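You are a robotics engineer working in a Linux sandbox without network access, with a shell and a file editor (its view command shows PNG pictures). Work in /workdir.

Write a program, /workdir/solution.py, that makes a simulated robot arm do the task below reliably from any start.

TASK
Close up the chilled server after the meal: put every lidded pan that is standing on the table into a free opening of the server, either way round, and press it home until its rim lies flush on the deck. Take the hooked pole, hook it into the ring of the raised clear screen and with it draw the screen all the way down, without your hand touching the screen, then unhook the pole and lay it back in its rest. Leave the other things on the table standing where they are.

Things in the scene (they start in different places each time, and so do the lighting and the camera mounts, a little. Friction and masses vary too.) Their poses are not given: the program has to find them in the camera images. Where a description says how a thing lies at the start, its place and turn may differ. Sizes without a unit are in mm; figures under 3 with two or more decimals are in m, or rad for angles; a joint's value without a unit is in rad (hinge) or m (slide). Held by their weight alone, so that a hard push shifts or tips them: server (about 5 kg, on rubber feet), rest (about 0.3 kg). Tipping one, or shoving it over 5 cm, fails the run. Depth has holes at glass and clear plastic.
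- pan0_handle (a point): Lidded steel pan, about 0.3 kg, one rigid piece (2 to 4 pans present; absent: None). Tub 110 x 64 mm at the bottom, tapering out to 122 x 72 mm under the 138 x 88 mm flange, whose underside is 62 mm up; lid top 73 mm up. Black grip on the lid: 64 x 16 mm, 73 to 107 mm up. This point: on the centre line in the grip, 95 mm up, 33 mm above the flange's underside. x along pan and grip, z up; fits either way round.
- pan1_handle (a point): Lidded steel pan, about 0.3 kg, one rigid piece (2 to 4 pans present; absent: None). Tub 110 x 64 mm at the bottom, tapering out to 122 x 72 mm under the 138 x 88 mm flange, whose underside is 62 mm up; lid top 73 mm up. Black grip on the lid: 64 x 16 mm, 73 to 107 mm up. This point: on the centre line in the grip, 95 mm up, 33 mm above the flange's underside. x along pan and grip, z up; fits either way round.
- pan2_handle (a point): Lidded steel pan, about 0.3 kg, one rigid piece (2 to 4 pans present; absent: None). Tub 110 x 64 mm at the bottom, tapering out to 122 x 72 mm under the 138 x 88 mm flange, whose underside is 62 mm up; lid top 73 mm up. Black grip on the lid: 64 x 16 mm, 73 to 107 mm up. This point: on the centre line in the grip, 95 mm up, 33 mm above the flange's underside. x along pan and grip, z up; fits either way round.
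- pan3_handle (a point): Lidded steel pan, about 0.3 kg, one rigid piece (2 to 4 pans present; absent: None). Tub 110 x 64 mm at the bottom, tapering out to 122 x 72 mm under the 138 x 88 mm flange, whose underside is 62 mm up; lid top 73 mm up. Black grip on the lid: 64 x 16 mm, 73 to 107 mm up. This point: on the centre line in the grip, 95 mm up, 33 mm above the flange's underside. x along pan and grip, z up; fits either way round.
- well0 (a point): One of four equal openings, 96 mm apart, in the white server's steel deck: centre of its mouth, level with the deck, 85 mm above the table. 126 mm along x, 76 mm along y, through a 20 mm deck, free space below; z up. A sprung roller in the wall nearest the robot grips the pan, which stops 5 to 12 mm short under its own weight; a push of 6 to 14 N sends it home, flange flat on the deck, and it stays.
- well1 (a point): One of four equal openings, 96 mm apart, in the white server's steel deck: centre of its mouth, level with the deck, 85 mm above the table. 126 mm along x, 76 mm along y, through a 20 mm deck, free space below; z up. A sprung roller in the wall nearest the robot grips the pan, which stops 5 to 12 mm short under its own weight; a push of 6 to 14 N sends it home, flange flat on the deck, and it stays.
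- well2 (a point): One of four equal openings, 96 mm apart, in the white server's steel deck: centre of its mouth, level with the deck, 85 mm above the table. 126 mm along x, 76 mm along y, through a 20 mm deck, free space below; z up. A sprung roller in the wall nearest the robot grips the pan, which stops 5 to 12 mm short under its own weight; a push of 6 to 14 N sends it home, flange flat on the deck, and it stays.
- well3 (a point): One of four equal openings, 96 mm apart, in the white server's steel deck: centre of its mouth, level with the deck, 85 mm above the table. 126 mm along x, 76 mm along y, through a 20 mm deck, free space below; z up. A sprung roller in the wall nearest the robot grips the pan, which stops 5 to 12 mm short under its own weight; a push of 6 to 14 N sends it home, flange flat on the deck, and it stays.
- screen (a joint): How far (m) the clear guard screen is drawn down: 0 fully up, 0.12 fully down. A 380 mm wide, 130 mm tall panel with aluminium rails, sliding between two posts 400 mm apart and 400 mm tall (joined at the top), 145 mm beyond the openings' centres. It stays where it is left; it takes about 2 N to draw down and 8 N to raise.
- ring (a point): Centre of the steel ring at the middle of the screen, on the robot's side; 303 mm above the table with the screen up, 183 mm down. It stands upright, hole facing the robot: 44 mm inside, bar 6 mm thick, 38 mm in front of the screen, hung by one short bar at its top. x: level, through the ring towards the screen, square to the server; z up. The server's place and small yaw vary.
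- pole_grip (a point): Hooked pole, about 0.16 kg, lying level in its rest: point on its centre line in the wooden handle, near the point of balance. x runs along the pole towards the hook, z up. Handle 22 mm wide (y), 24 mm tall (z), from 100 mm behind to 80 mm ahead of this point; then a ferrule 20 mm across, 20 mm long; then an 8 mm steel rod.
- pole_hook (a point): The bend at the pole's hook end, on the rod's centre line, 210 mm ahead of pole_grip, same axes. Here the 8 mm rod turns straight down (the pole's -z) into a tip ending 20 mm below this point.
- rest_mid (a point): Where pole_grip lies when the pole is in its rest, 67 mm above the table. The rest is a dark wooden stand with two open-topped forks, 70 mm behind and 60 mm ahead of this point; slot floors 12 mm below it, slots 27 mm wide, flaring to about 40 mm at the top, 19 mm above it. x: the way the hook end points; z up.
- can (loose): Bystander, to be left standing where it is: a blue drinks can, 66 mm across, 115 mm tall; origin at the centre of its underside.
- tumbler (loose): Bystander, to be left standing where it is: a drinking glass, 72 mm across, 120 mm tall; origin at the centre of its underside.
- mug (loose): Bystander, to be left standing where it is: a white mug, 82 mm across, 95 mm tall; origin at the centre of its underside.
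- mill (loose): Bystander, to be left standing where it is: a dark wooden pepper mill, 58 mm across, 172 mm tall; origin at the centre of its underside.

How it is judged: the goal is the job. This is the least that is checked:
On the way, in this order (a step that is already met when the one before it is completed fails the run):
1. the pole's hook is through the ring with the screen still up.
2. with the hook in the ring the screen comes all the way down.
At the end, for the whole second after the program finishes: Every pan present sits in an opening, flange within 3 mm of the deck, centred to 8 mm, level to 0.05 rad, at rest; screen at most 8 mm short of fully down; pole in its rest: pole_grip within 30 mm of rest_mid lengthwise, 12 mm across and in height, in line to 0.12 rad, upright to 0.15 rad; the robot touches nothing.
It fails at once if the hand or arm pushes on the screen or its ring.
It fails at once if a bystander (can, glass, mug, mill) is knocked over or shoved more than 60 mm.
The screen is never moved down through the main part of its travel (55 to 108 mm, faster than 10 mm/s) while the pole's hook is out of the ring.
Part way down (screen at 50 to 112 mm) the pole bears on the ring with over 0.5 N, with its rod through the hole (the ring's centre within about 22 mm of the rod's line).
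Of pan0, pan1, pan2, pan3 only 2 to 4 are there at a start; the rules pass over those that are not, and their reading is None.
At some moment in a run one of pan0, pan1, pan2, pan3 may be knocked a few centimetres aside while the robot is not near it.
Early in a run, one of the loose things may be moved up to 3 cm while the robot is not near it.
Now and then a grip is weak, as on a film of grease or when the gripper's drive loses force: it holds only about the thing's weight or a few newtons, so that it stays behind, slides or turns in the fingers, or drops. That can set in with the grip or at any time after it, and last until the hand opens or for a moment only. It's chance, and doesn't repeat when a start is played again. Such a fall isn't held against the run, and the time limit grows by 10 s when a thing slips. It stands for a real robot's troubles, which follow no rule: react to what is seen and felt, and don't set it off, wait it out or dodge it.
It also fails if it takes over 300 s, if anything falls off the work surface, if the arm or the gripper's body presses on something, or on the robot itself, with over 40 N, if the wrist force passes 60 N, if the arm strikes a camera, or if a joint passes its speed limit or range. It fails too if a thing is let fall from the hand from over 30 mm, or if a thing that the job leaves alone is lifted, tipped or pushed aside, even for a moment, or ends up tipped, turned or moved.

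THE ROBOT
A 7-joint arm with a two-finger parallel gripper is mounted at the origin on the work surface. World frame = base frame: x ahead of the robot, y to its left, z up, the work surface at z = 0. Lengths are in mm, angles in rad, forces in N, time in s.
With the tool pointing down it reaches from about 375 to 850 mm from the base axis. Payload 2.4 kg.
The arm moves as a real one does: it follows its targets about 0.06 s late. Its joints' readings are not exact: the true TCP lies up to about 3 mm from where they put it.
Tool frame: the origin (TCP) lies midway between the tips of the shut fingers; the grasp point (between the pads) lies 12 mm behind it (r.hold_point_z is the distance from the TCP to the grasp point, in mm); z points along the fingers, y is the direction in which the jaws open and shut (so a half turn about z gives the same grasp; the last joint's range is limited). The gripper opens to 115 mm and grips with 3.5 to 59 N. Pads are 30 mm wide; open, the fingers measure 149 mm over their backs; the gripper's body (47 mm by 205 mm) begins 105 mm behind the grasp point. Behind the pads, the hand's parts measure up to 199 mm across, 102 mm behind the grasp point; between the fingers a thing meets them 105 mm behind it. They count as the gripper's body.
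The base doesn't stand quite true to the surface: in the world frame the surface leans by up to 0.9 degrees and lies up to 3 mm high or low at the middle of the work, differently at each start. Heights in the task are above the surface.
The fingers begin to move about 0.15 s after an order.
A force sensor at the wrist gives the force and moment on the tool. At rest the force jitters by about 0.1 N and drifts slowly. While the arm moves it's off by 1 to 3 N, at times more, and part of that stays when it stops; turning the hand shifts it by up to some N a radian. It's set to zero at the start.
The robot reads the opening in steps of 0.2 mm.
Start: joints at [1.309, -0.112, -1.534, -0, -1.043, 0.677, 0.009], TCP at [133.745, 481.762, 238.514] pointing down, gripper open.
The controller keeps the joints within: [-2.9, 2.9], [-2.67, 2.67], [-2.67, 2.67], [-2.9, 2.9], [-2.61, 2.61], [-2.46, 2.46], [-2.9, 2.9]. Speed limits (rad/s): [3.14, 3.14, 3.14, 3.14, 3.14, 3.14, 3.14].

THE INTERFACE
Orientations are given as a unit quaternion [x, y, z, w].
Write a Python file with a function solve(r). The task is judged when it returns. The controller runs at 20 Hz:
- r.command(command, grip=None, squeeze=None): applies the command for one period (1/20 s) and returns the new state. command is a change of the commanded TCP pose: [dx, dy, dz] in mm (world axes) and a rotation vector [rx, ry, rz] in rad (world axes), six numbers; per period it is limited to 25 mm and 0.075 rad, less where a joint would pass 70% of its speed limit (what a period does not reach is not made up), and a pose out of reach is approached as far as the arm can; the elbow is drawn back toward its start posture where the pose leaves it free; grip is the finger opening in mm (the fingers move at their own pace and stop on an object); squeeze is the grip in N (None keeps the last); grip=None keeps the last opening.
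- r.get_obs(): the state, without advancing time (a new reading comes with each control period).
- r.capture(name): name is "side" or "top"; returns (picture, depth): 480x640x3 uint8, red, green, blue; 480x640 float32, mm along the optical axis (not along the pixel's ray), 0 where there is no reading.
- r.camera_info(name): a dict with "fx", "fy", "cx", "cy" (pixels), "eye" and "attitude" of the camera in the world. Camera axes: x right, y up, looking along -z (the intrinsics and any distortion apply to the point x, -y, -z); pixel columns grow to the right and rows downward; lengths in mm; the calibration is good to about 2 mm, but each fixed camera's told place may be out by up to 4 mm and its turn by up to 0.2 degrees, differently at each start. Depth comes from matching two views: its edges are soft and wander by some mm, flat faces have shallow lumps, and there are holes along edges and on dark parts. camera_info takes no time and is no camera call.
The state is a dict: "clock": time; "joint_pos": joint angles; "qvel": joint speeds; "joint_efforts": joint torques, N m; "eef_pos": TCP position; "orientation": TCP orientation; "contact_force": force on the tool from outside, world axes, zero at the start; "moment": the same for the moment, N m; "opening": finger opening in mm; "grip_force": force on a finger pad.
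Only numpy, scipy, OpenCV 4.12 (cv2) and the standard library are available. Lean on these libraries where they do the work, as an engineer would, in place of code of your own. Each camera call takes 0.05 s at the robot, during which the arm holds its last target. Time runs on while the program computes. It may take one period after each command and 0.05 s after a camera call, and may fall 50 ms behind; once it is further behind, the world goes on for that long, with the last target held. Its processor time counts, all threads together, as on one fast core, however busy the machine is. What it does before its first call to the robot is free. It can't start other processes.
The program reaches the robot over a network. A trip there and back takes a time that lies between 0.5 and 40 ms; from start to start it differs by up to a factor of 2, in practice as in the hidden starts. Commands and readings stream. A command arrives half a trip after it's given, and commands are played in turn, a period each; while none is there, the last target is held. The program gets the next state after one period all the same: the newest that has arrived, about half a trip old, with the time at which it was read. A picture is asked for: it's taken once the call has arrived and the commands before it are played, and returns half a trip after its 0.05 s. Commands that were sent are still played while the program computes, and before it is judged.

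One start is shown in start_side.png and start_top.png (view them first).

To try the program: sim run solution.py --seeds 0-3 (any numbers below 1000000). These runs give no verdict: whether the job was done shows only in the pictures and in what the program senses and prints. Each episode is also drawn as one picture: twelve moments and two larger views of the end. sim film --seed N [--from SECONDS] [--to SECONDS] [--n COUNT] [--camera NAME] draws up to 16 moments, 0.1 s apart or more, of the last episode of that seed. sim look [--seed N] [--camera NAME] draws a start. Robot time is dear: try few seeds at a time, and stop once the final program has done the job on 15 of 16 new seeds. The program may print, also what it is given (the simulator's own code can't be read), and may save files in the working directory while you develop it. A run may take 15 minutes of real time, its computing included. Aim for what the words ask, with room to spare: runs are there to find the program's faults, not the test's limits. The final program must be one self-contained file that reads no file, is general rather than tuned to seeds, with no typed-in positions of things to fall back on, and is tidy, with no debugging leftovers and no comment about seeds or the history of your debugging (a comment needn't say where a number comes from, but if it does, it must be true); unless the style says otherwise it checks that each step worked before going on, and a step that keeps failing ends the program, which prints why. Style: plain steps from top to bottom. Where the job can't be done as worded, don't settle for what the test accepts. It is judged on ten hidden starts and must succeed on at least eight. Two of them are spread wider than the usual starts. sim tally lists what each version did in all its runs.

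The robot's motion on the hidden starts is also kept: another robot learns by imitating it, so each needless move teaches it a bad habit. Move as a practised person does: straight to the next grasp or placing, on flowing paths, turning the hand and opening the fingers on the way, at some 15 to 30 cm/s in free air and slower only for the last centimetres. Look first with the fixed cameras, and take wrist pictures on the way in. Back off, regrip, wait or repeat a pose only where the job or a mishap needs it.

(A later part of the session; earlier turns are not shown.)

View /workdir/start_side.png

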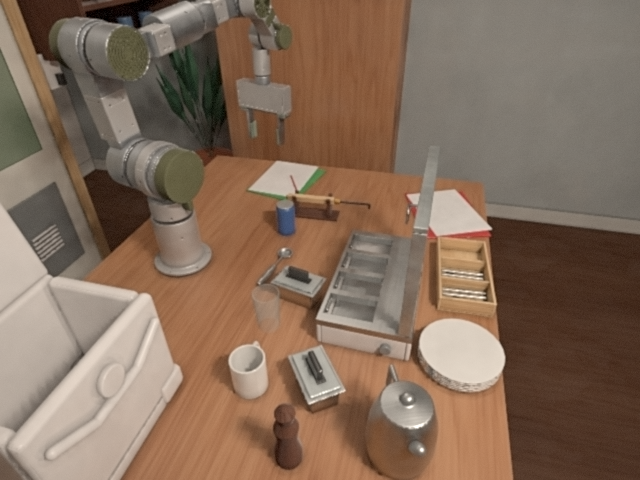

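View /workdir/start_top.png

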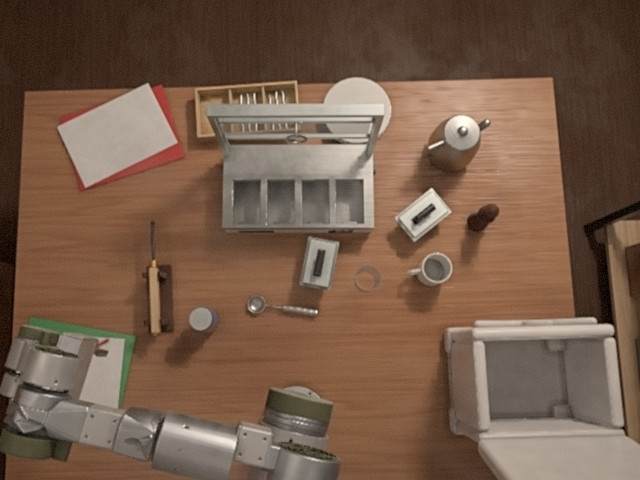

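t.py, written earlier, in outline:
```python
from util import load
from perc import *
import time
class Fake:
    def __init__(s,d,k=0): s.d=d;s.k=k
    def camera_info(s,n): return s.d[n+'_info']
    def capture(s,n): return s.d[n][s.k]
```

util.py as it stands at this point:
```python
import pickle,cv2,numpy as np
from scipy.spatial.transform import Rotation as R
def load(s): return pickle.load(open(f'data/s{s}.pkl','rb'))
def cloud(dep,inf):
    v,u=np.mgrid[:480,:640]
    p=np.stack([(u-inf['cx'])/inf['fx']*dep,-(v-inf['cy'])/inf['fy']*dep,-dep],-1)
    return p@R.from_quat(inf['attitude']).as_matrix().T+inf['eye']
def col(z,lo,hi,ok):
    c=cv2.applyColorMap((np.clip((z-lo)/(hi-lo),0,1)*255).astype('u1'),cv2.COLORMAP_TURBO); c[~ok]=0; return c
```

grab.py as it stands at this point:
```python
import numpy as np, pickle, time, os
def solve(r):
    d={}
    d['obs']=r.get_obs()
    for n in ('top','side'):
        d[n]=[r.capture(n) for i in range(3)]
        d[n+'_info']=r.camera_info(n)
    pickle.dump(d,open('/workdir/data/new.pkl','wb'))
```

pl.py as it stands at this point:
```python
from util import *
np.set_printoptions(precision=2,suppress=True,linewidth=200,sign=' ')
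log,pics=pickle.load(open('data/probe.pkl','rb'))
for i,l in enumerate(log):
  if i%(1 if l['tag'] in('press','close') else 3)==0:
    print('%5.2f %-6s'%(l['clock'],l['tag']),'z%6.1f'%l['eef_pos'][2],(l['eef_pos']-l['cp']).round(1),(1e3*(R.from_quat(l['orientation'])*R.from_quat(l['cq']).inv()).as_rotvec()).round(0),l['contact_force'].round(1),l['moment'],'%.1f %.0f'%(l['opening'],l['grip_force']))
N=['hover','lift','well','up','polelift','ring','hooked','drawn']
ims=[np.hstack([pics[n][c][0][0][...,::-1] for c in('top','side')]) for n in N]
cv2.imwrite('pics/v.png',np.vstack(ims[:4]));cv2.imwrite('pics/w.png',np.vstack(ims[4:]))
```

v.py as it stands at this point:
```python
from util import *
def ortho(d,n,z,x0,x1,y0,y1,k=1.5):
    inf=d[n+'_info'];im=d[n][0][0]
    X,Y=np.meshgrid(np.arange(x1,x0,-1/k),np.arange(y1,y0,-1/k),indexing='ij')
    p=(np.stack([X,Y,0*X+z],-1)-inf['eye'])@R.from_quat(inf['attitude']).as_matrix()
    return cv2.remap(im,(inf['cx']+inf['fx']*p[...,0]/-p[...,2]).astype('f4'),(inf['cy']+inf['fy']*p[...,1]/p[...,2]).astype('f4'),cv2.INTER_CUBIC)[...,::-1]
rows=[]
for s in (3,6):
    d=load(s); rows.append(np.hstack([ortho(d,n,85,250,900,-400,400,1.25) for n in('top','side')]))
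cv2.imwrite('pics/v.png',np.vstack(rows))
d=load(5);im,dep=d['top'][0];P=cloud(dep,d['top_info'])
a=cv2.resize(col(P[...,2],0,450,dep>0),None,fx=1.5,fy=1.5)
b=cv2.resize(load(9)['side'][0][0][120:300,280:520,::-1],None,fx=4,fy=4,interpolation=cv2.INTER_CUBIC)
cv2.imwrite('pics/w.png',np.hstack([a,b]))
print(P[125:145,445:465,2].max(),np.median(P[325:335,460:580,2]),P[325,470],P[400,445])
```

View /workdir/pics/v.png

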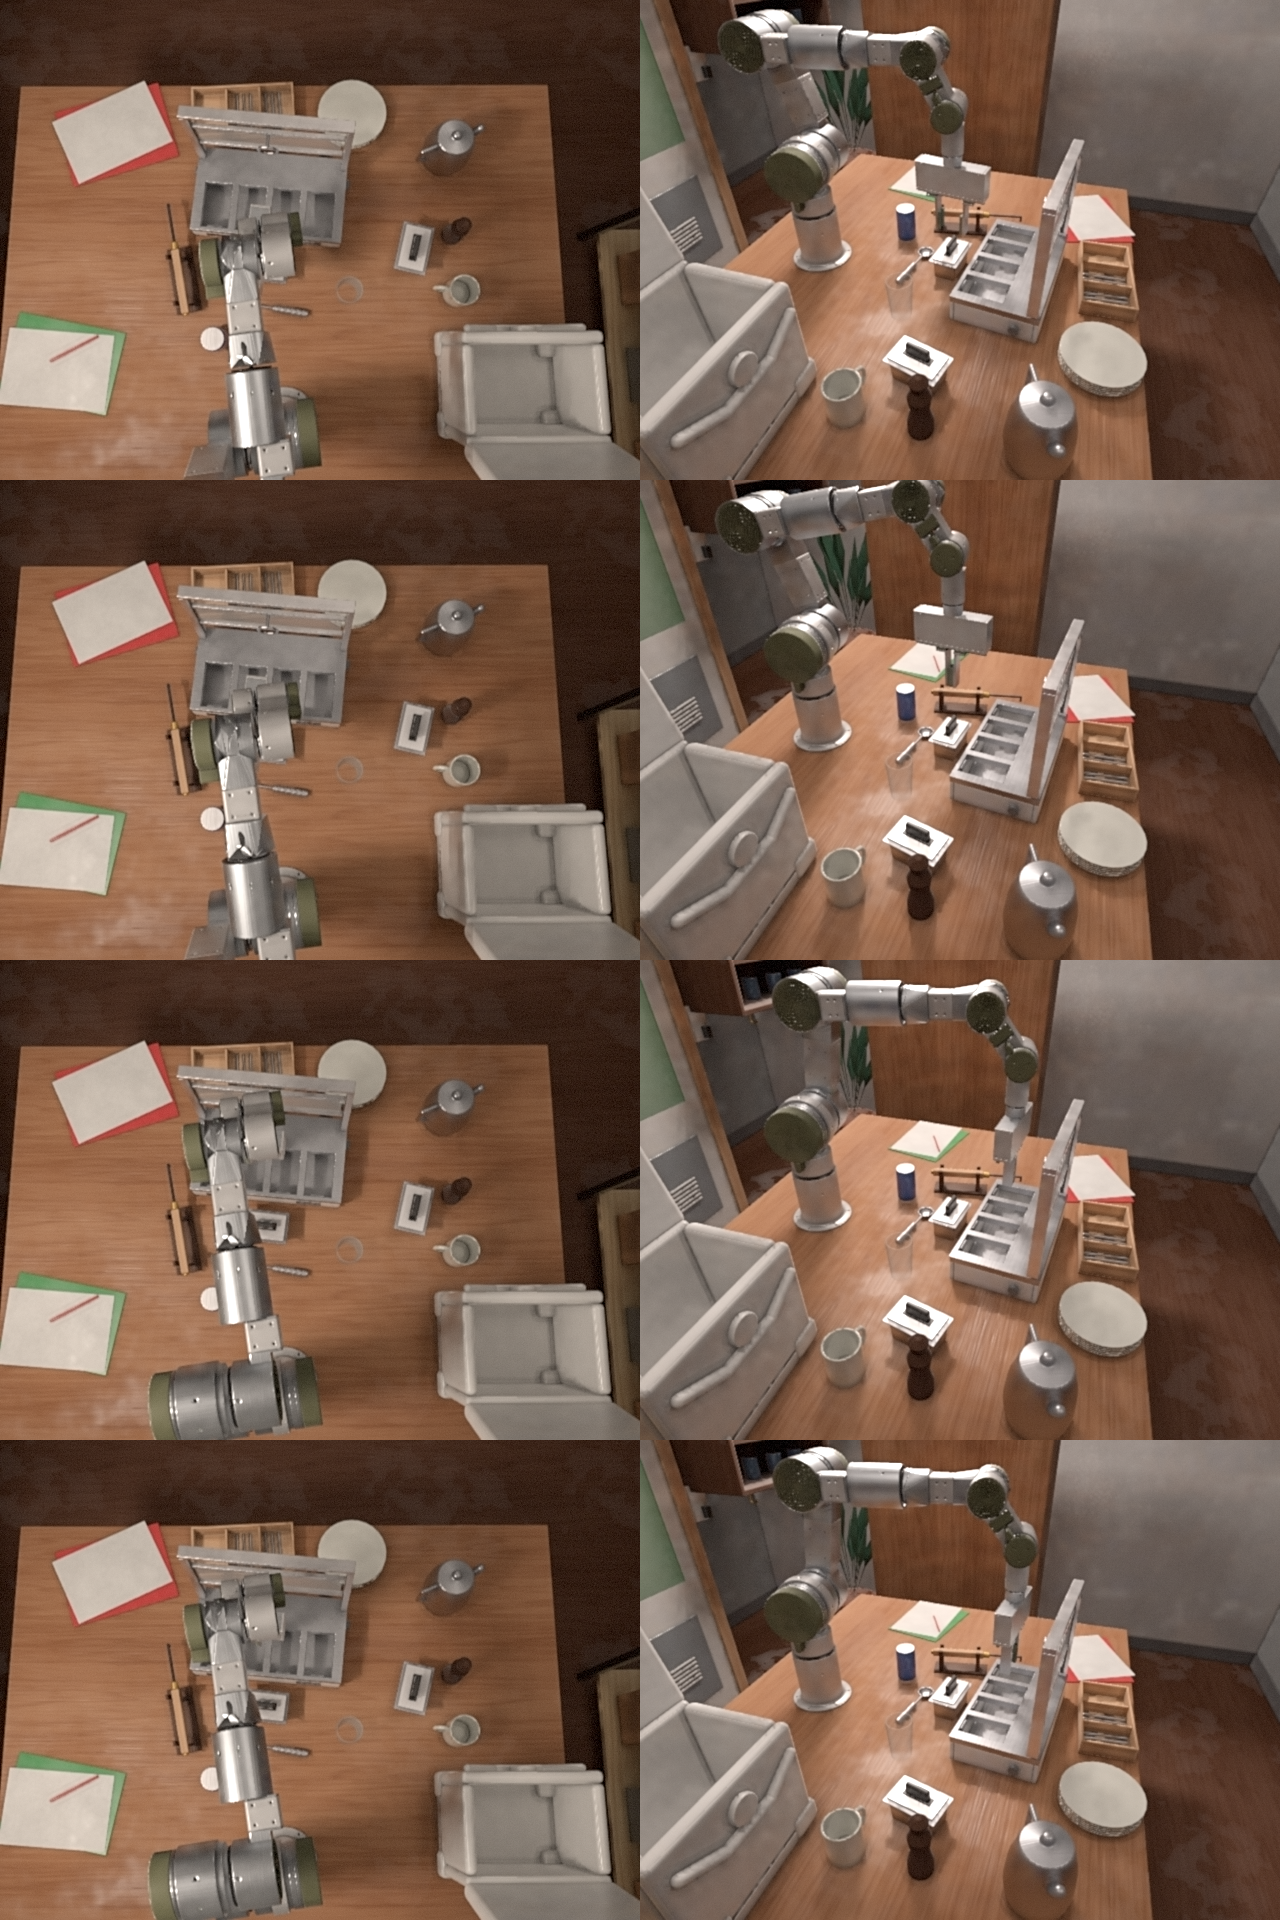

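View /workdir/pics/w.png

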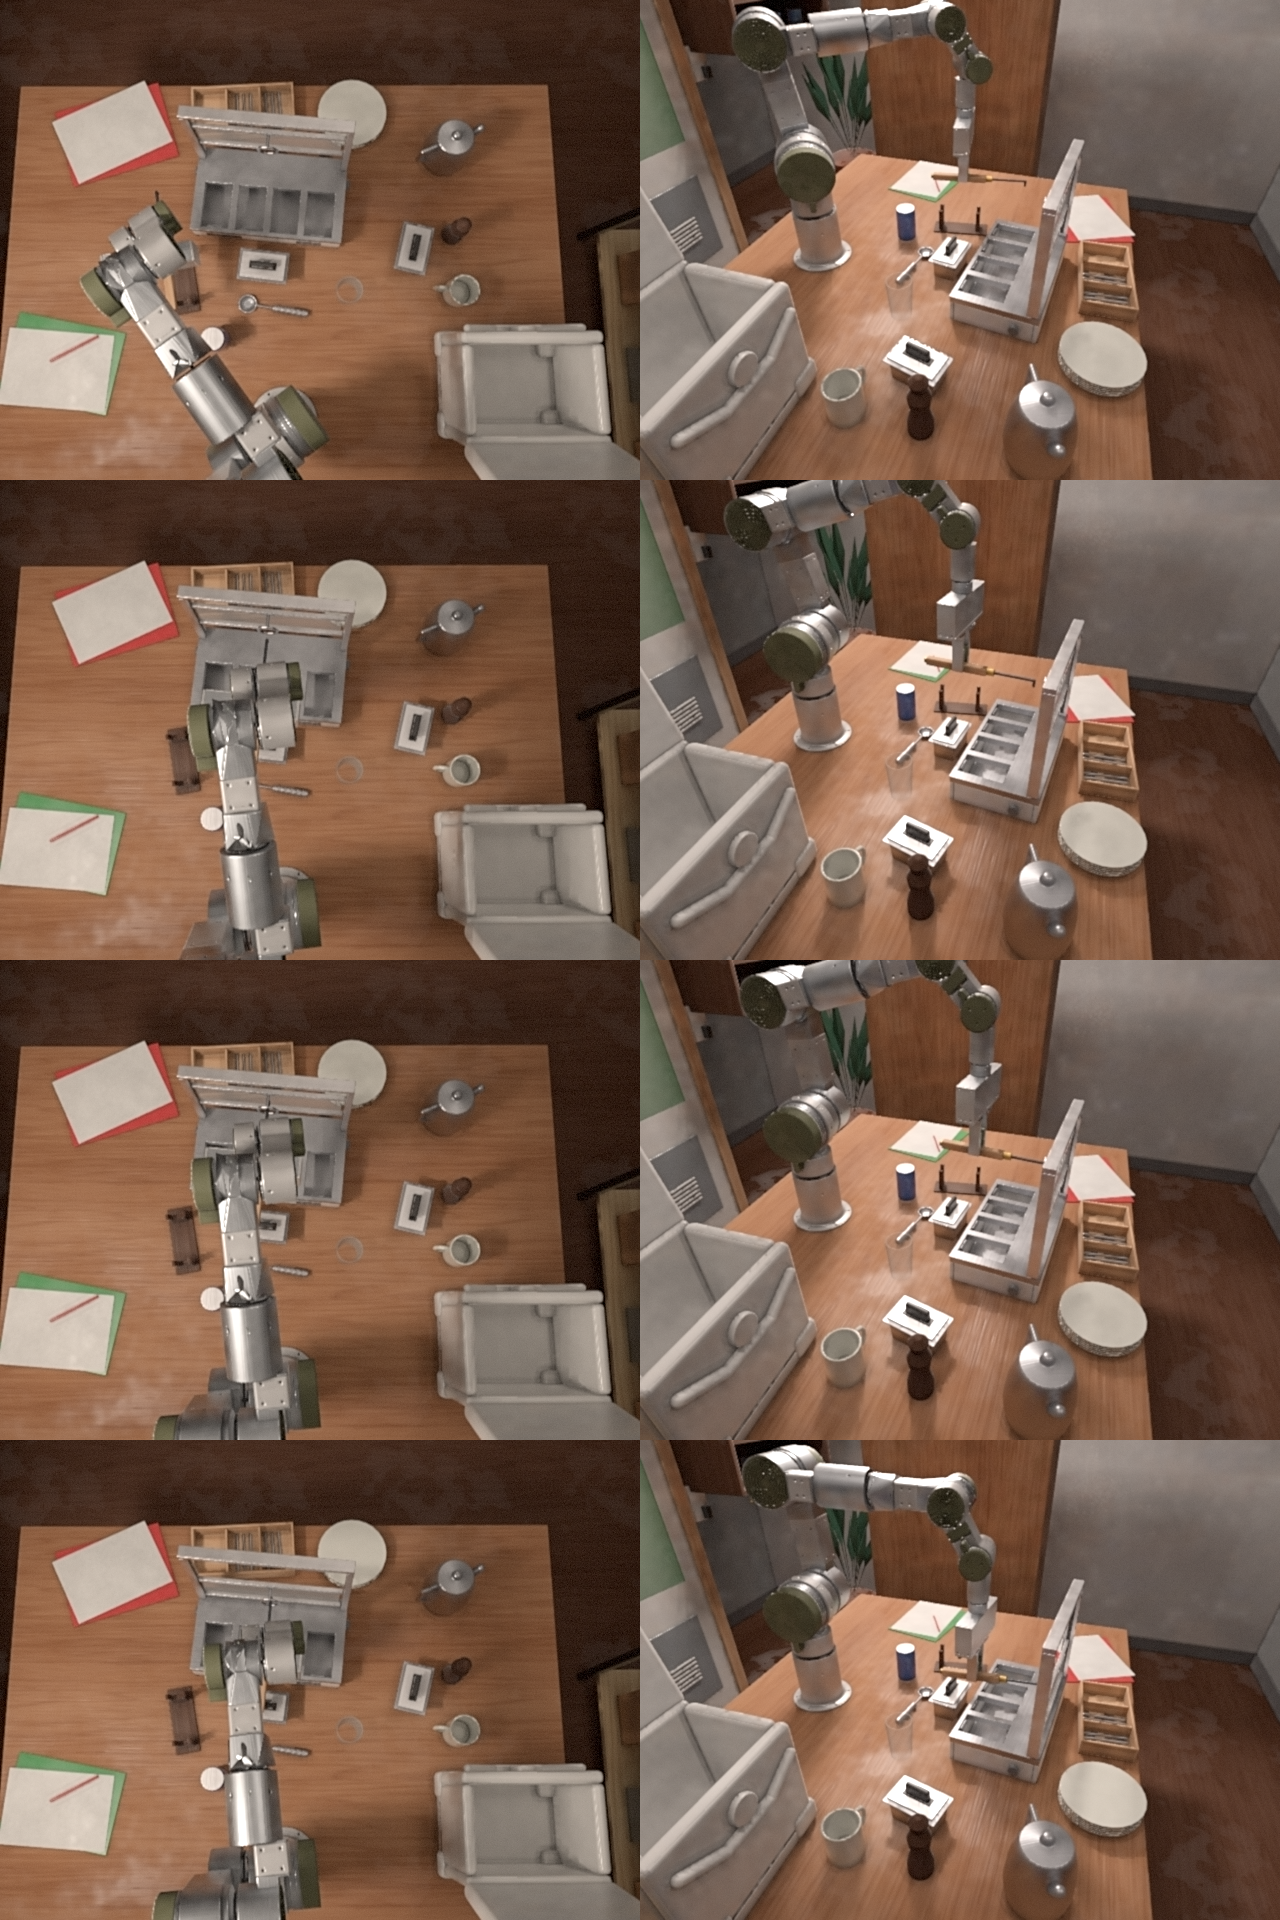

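```bash
cd /workdir; cat > v.py <<'E'
from t import *
import pickle
log,pics=pickle.load(open('data/probe.pkl','rb'))
top=Camera(Fake(pics['start']),'top');side=Camera(Fake(pics['start']),'side')
srv=top.fit(find_server(top)[0],SERVER)[0];ss=side.fit(srv,SERVER,15)[0]
out=[]
from util import cloud,R
for n in('polelift','ring','hooked','drawn'):
    o=pics[n]['obs'];inf=pics[n]['side_info'];Q=R.from_quat(o['orientation']).as_matrix()
    a,b=np.meshgrid(np.arange(-130,330,.5),np.arange(230,-60,-.5))
    P=o['eef_pos']-a[...,None]*Q[:,0]-b[...,None]*Q[:,2]
    p=(P-inf['eye'])@R.from_quat(inf['attitude']).as_matrix()
    im=cv2.remap(pics[n]['side'][0][0],(inf['cx']+inf['fx']*p[...,0]/-p[...,2]).astype('f4'),(inf['cy']+inf['fy']*p[...,1]/p[...,2]).astype('f4'),cv2.INTER_CUBIC)[...,::-1].copy()
    for x in (0,-100,80,210): cv2.circle(im,((x+130)*2,(230-12)*2),2,(0,255,0),-1)
    out.append(im)
    top.r=Fake(pics[n]);top.shoot();h=top.heights()
    print(n,[(z,np.nan_to_num(np.nanmedian(top.read(h,top.pixel(place(srv,grid([145],np.linspace(-170,170,30),z)))))).round()) for z in range(130,410,10)])
t=[cv2.resize(pics[n]['top'][0][0][90:210,160:390,::-1],None,fx=4,fy=4,interpolation=cv2.INTER_CUBIC) for n in('ring','drawn')]
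cv2.imwrite('pics/v.png',np.vstack([np.hstack(out[:2]),np.hstack(out[2:]),np.hstack(t)]))
E
python3 v.py 2>/dev/null| sed 's/np.float32//g'
```

View /workdir/pics/v.png

```text
polelift [(130, (73.0)), (140, (66.0)), (150, (71.0)), (160, (127.0)), (170, (89.0)), (180, (109.0)), (190, (188.0)), (200, (0.0)), (210, (0.0)), (220, (306.0)), (230, (311.0)), (240, (310.0)), (250, (310.0)), (260, (310.0)), (270, (0.0)), (280, (0.0)), (290, (306.0)), (300, (308.0)), (310, (305.0)), (320, (294.0)), (330, (255.0)), (340, (252.0)), (350, (252.0)), (360, (367.0)), (370, (387.0)), (380, (394.0)), (390, (396.0)), (400, (394.0))]
ring [(130, (70.0)), (140, (70.0)), (150, (88.0)), (160, (117.0)), (170, (75.0)), (180, (172.0)), (190, (183.0)), (200, (0.0)), (210, (0.0)), (220, (310.0)), (230, (312.0)), (240, (312.0)), (250, (0.0)), (260, (316.0)), (270, (0.0)), (280, (0.0)), (290, (309.0)), (300, (309.0)), (310, (303.0)), (320, (275.0)), (330, (255.0)), (340, (299.0)), (350, (360.0)), (360, (382.0)), (370, (391.0)), (380, (395.0)), (390, (397.0)), (400, (396.0))]
hooked [(130, (72.0)), (140, (66.0)), (150, (0.0)), (160, (0.0)), (170, (74.0)), (180, (91.0)), (190, (144.0)), (200, (288.0)), (210, (303.0)), (220, (305.0)), (230, (309.0)), (240, (312.0)), (250, (312.0)), (260, (310.0)), (270, (0.0)), (280, (0.0)), (290, (311.0)), (300, (306.0)), (310, (299.0)), (320, (281.0)), (330, (248.0)), (340, (248.0)), (350, (0.0)), (360, (368.0)), (370, (389.0)), (380, (394.0)), (390, (397.0)), (400, (396.0))]
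drawn [(130, (210.0)), (140, (212.0)), (150, (212.0)), (160, (216.0)), (170, (0.0)), (180, (0.0)), (190, (210.0)), (200, (209.0)), (210, (204.0)), (220, (198.0)), (230, (184.0)), (240, (40.0)), (250, (21.0)), (260, (21.0)), (270, (19.0)), (280, (18.0)), (290, (21.0)), (300, (29.0)), (310, (21.0)), (320, (24.0)), (330, (26.0)), (340, (0.0)), (350, (188.0)), (360, (368.0)), (370, (385.0)), (380, (394.0)), (390, (398.0)), (400, (398.0))]
```

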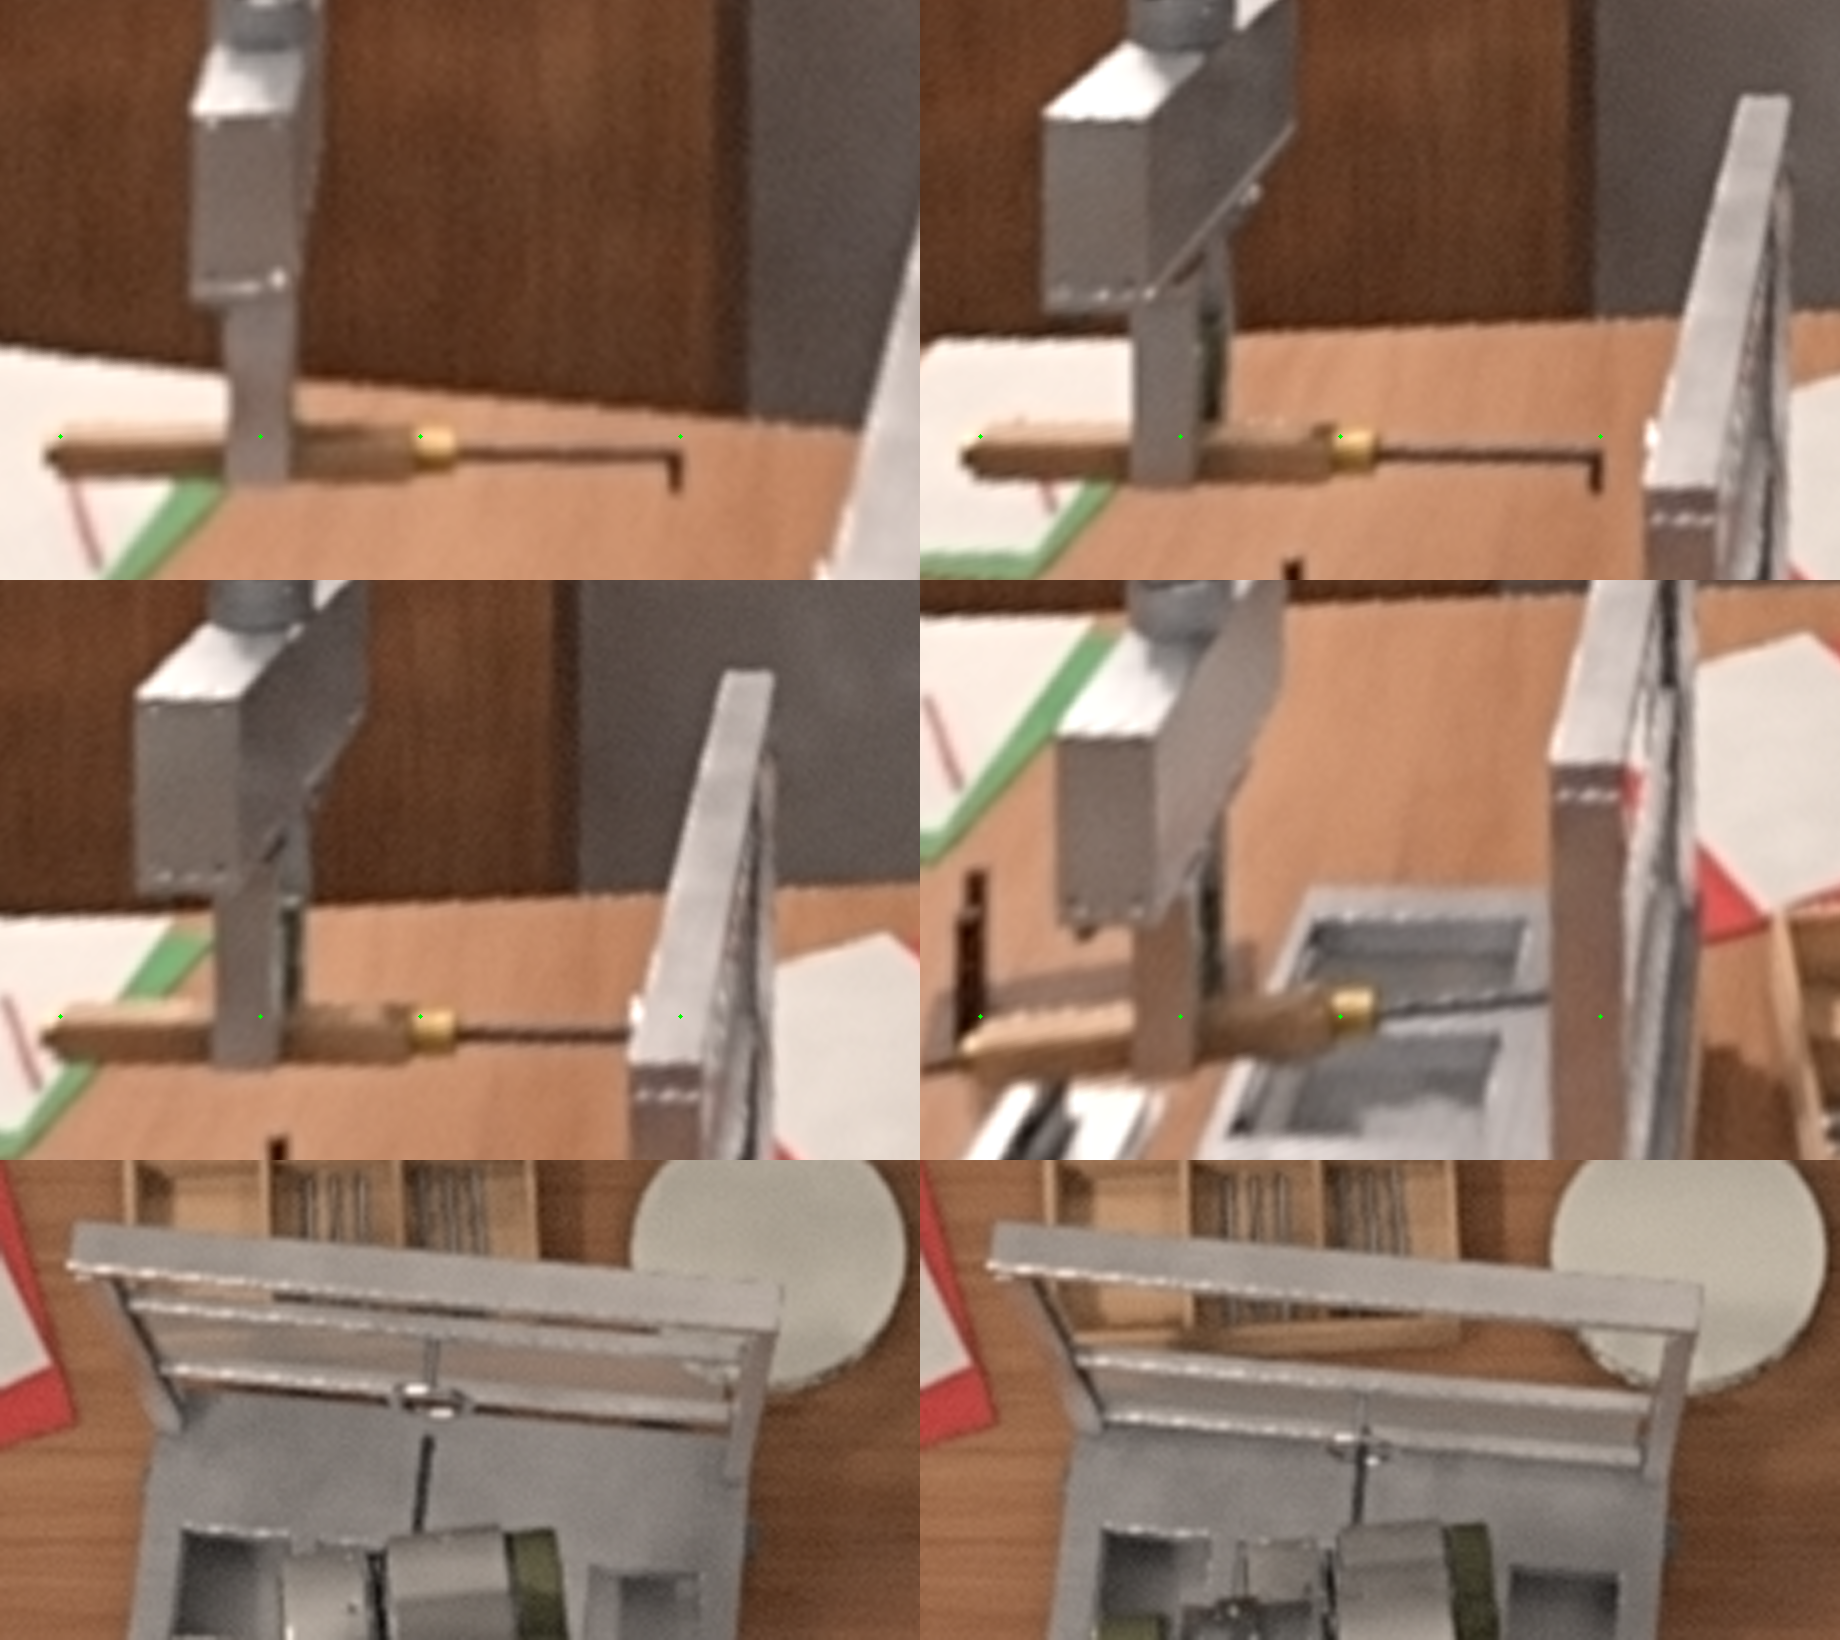

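```bash
cd /workdir; cat > v.py <<'E'
from t import *
import pickle
log,pics=pickle.load(open('data/probe.pkl','rb'))
out=[]
for nm,d in [(s,load(s)) for s in range(12)]+[(n,pics[n]) for n in('hover','polelift','ring','drawn')]:
    top=Camera(Fake(d),'top')
    if isinstance(nm,int): srv=top.fit(find_server(top)[0],SERVER)[0]
    else:
        top=Camera(Fake(pics['start']),'top');srv=top.fit(find_server(top)[0],SERVER)[0];top.r=Fake(d);top.shoot()
    ys=np.arange(120,-120,-.5);zs=np.arange(450,100,-1.)
    P=box([107],ys,zs).reshape(len(ys),len(zs),3).transpose(1,0,2)
    px=top.pixel(place(srv,P)).astype('f4')
    im=cv2.remap(top.picture,px,None,cv2.INTER_CUBIC)[...,::-1].copy()
    cv2.ellipse(im,(240,450-303),(50,25),0,0,360,(0,255,0),1)
    cv2.putText(im,str(nm),(5,20),0,.7,(0,0,255),2)
    out.append(im)
    h=top.heights();C=top.eye+top.rays*top.depth[...,None];L=(C[top.depth>0]-srv[:3])@turn(srv[3])
    k=(abs(L[:,0]-145)<15)&(abs(L[:,1])<170)&(L[:,2]>150)
    print(nm,np.histogram(L[k,2],np.arange(170,420,10))[0])
cv2.imwrite('pics/v.png',np.vstack([np.hstack(out[i*4:i*4+4]) for i in range(4)]))
E
python3 v.py
```

View /workdir/pics/v.png

```text
0 [ 17  18   7   4   5   2   1   0   0   0  13  37  84 220 181   5  14  12  24  44  85 246 631 173]
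1 [ 28  37  28   8   8   6   1   1   0   0   0   0  28 180 296 183  14  20  48  56  90 280 655  92]
2 [ 31  17   7   7   5   4   1   0   0   0   8  29  73 148 249  54  10  17  20  29 135 255 626 106]
3 [  7   6   8  16   8   5   0   0   0   0   0   0   0   0   0  83 310 189 117 104 143 333 728 183]
4 [ 33  35  31   7   4   2   0   0   0   0  10  38  78 148 197  24   7  26  29  48  97 292 601  73]
5 [ 34  43  48  38  12   9   4   1   0   0   0   0   0   0   2 155 317 170 105 115 190 443 605  31]
6 [ 28  13   6   6   1   4   0   0   0   8  27  33  97 182  68   1   0   2   6  17  38 210 636 197]
7 [ 17  29  13   8   3   2   0   0   0   0   0   0   5  33 144 297 133  75  41  63 155 389 663  32]
8 [ 20  11   5   5   4   3   2   0   0   2  12  57  94 252 103   9  10  13  16  40  95 265 699  91]
9 [ 46  32  24   8   5   4   0   0   0   0  12  33  89 143 280  18   4   4  22  37 105 308 569  92]
10 [ 24  35  15   7  15   6   2   1   0   0   0   7  66 179 358  63   0   8  18  35  87 237 607  94]
11 [  6   8   4   2   1   1   2   1   0   0   0   0   0   0   0 138 362 183  98  66 129 291 736 111]
hover [ 29  21   9   4   4   0   2   0   0   0  13  45  82 224 131   4  14   6  24  38  85 244 609 179]
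polelift [  7   7   8   8   3   3   1   0   0   0   5  29  98 288 158   5   2   7  22  23  81 270 522 157]
ring [ 32  26   6  11   3   3   0   0   0   2  12  33  82 225 119   3   5   8  16  45  83 243 651 132]
drawn [ 11  40  84 216 124   1   0   0   0   0   0   0   0   0   0   0   1   3  14  36  77 220 622 149]
```

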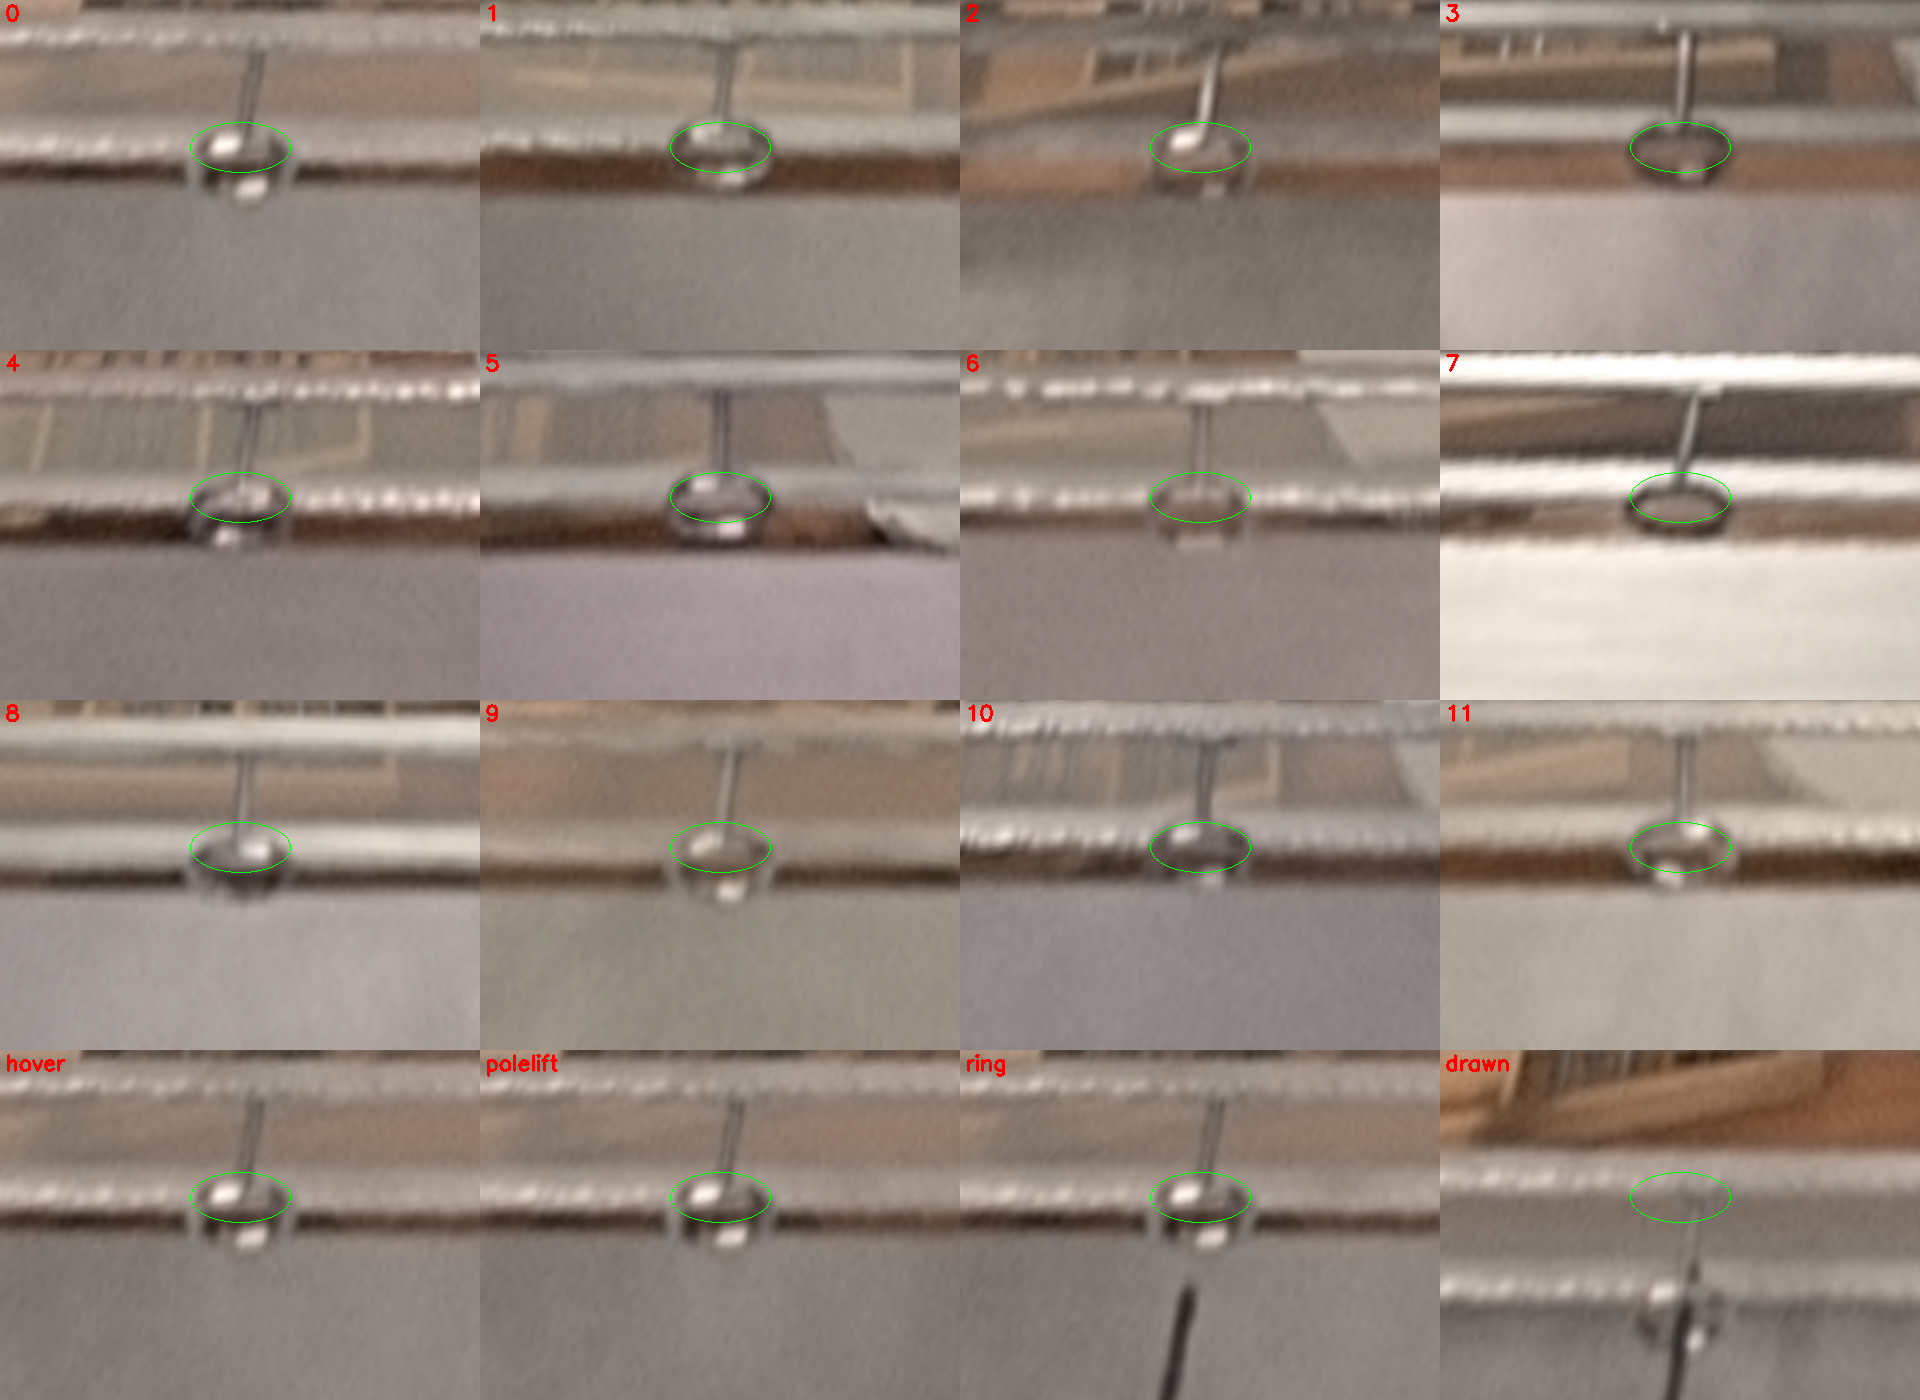

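```bash
cd /workdir; sed -i 's/range(3)/range(2)/' grab.py; for s in $(seq 12 35); do sim run grab.py --seeds $s >/dev/null; mv data/new.pkl data/s$s.pkl; done
cat > v.py <<'E'
from t import *
from util import col
out=[]
for s in range(36):
    d=load(s);top=Camera(Fake(d),'top')
    C=(top.eye+top.rays*top.depth[...,None])[top.depth>0]
    pans=find_pans(top);p0,sc=find_server(top);q0,qc=find_pole(top)
    H=np.zeros((160,260));i=((900-C[:,0])/5).astype(int);j=((650-C[:,1])/5).astype(int);k=(i>=0)&(i<160)&(j>=0)&(j<260)
    np.maximum.at(H,(i[k],j[k]),C[k,2])
    im=col(H,0,400,H>-1);im=cv2.resize(im,None,fx=1.25,fy=1.25)
    cl=[]
    for a in pans:
        L=(C[C[:,2]>190]-a[0][:3])@turn(a[0][3]);dd=np.hypot(np.maximum(abs(L[:,0])-24,0),np.maximum(abs(L[:,1])-103,0))
        cl.append((*a[0][:2].round().astype(int).tolist(),int(np.sort(dd)[3])))
        c=place(a[0],[[24,103,0],[24,-103,0],[-24,-103,0],[-24,103,0]]);cv2.polylines(im,[np.c_[(650-c[:,1])/4,(900-c[:,0])/4].astype('i4')],True,(255,255,255))
    print(s,p0[[0,1,3]],round(sc,2),q0[[0,1,3]],round(qc,2),cl);out.append(im)
cv2.imwrite('pics/v.png',np.vstack([np.hstack(out[i*6:i*6+6]) for i in range(6)]))
E
python3 v.py
```

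View /workdir/pics/v.png

```text
0 [585.   45.   -0.1] 0.82 [390.   285.     0.18] 0.92 [(475, -363, 175), (427, 58, 166)]
1 [595.   55.    0.1] 0.83 [405.   385.     0.18] 0.93 [(609, -334, 137), (460, -166, 182), (312, -294, 51)]
2 [600.   75.   -0.1] 0.8 [430.   350.     0.11] 0.9 [(568, -379, 183), (424, 44, 189), (428, -259, 214)]
3 [595.   5.  -0.] 0.81 [375.   445.     0.25] 0.91 [(548, -286, 152), (429, 132, 248), (421, 26, 266)]
4 [615.   35.   -0.1] 0.81 [395.   365.     0.32] 0.9 [(620, -324, 95), (459, -270, 217), (434, -88, 265), (426, 166, 202)]
5 [610. -35.  -0.] 0.79 [380.   440.     0.04] 0.93 [(423, -161, 235), (365, 260, 179)]
6 [605. -45.  -0.] 0.82 [390.   365.     0.25] 0.82 [(513, -399, 200), (435, 41, 181), (408, -270, 170)]
7 [575.    70.    -0.05] 0.78 [385.   325.     0.32] 0.9 [(531, -393, 211), (396, 173, 168), (414, -181, 185), (336, -363, 85)]
8 [595.    30.     0.05] 0.82 [380.   330.     0.04] 0.92 [(426, -57, 273), (406, -282, 222)]
9 [575.    65.     0.05] 0.8 [410.   455.     0.04] 0.88 [(406, -189, 239), (398, -365, 91), (374, 214, 129)]
10 [615.   10.   -0.1] 0.8 [380.   400.     0.18] 0.88 [(599, -292, 114), (433, -26, 263), (392, -287, 155)]
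11 [580.  -60.   -0.1] 0.81 [400.   245.     0.32] 0.92 [(409, 98, 213), (302, -381, 0)]
12 [610.    65.     0.05] 0.81 [360.   405.     0.25] 0.87 [(609, -270, 170), (426, 30, 278), (437, -120, 217), (412, -468, 111)]
13 [615.    40.    -0.05] 0.8 [365.   410.     0.32] 0.85 [(648, -311, 139), (447, 149, 197), (387, -380, 55), (405, -148, 226)]
14 [610.   -5.    0.1] 0.8 [410.   375.     0.18] 0.92 [(563, -343, 164), (429, -137, 221), (379, 187, 173), (331, -340, 50)]
15 [605.    60.    -0.05] 0.8 [365.   375.     0.18] 0.88 [(509, -288, 233), (437, 6, 185)]
16 [600.  20.  -0.] 0.83 [375.   360.     0.04] 0.91 [(449, 106, 177), (418, -84, 275), (388, -278, 214)]
17 [610.  10.  -0.] 0.82 [475.   280.     0.25] 0.89 [(557, -316, 153), (434, 76, 193), (414, -76, 226), (317, -283, 69)]
18 [600.   65.   -0.1] 0.8 [395.   455.     0.18] 0.94 [(576, -275, 147), (432, 149, 233), (421, 8, 196)]
19 [525.  155.   -0.1] 0.83 [400.   460.     0.11] 0.89 [(541, -380, 208), (488, -163, 116)]
20 [585. -55.  -0.] 0.8 [370.   360.     0.25] 0.93 [(425, -114, 174), (379, 195, 193)]
21 [610.   -5.   -0.1] 0.82 [365.   315.     0.32] 0.92 [(615, -361, 65), (443, -339, 120), (430, 65, 193), (404, -158, 213)]
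22 [595.  30.  -0.] 0.8 [410.   480.     0.04] 0.94 [(581, -333, 113), (423, 54, 264), (405, -421, 138)]
23 [585.   80.   -0.1] 0.8 [350.   370.     0.25] 0.94 [(534, -342, 152), (416, 172, 177)]
24 [595.  30.  -0.] 0.84 [400.   480.     0.25] 0.84 [(442, 263, 169), (425, -268, 163)]
25 [570.   0.  -0.] 0.82 [380.   285.     0.04] 0.94 [(699, -193, 0), (518, -306, 106), (406, 97, 190)]
26 [580.    65.     0.05] 0.81 [360.   280.     0.18] 0.96 [(544, -262, 113), (501, -405, 186), (423, 38, 167), (410, -128, 202)]
27 [595.    70.    -0.05] 0.82 [415.   335.     0.11] 0.92 [(617, -312, 97), (436, -40, 183), (365, 212, 119), (373, -373, 126)]
28 [590.  -45.   -0.1] 0.82 [365.   415.     0.18] 0.91 [(699, -241, 0), (594, -397, 73), (521, 266, 195), (418, -51, 239), (331, -322, 96)]
29 [590.    30.    -0.05] 0.81 [400.   345.     0.04] 0.86 [(725, 189, 0), (607, -286, 86), (433, -87, 177), (398, 196, 147), (316, -314, 115)]
30 [585. -15.  -0.] 0.81 [490.   325.     0.11] 0.9 [(497, -318, 201), (398, -142, 219), (386, 155, 219)]
31 [590.  65.  -0.] 0.82 [440.   335.     0.32] 0.9 [(638, -322, 142), (479, -316, 211)]
32 [595.    45.    -0.05] 0.82 [410.   450.     0.32] 0.89 [(601, -375, 137), (435, -291, 180), (431, 166, 237), (420, -90, 258)]
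33 [530.    90.     0.05] 0.81 [365.   375.     0.18] 0.85 [(684, 208, 0), (620, -245, 56), (384, -209, 169), (368, 204, 190)]
34 [580.    75.     0.05] 0.81 [410.   400.     0.18] 0.86 [(432, 140, 159), (395, -392, 110)]
35 [585.   40.    0.1] 0.82 [360.   280.     0.32] 0.88 [(530, -401, 193), (402, 119, 203), (374, -329, 101)]
```

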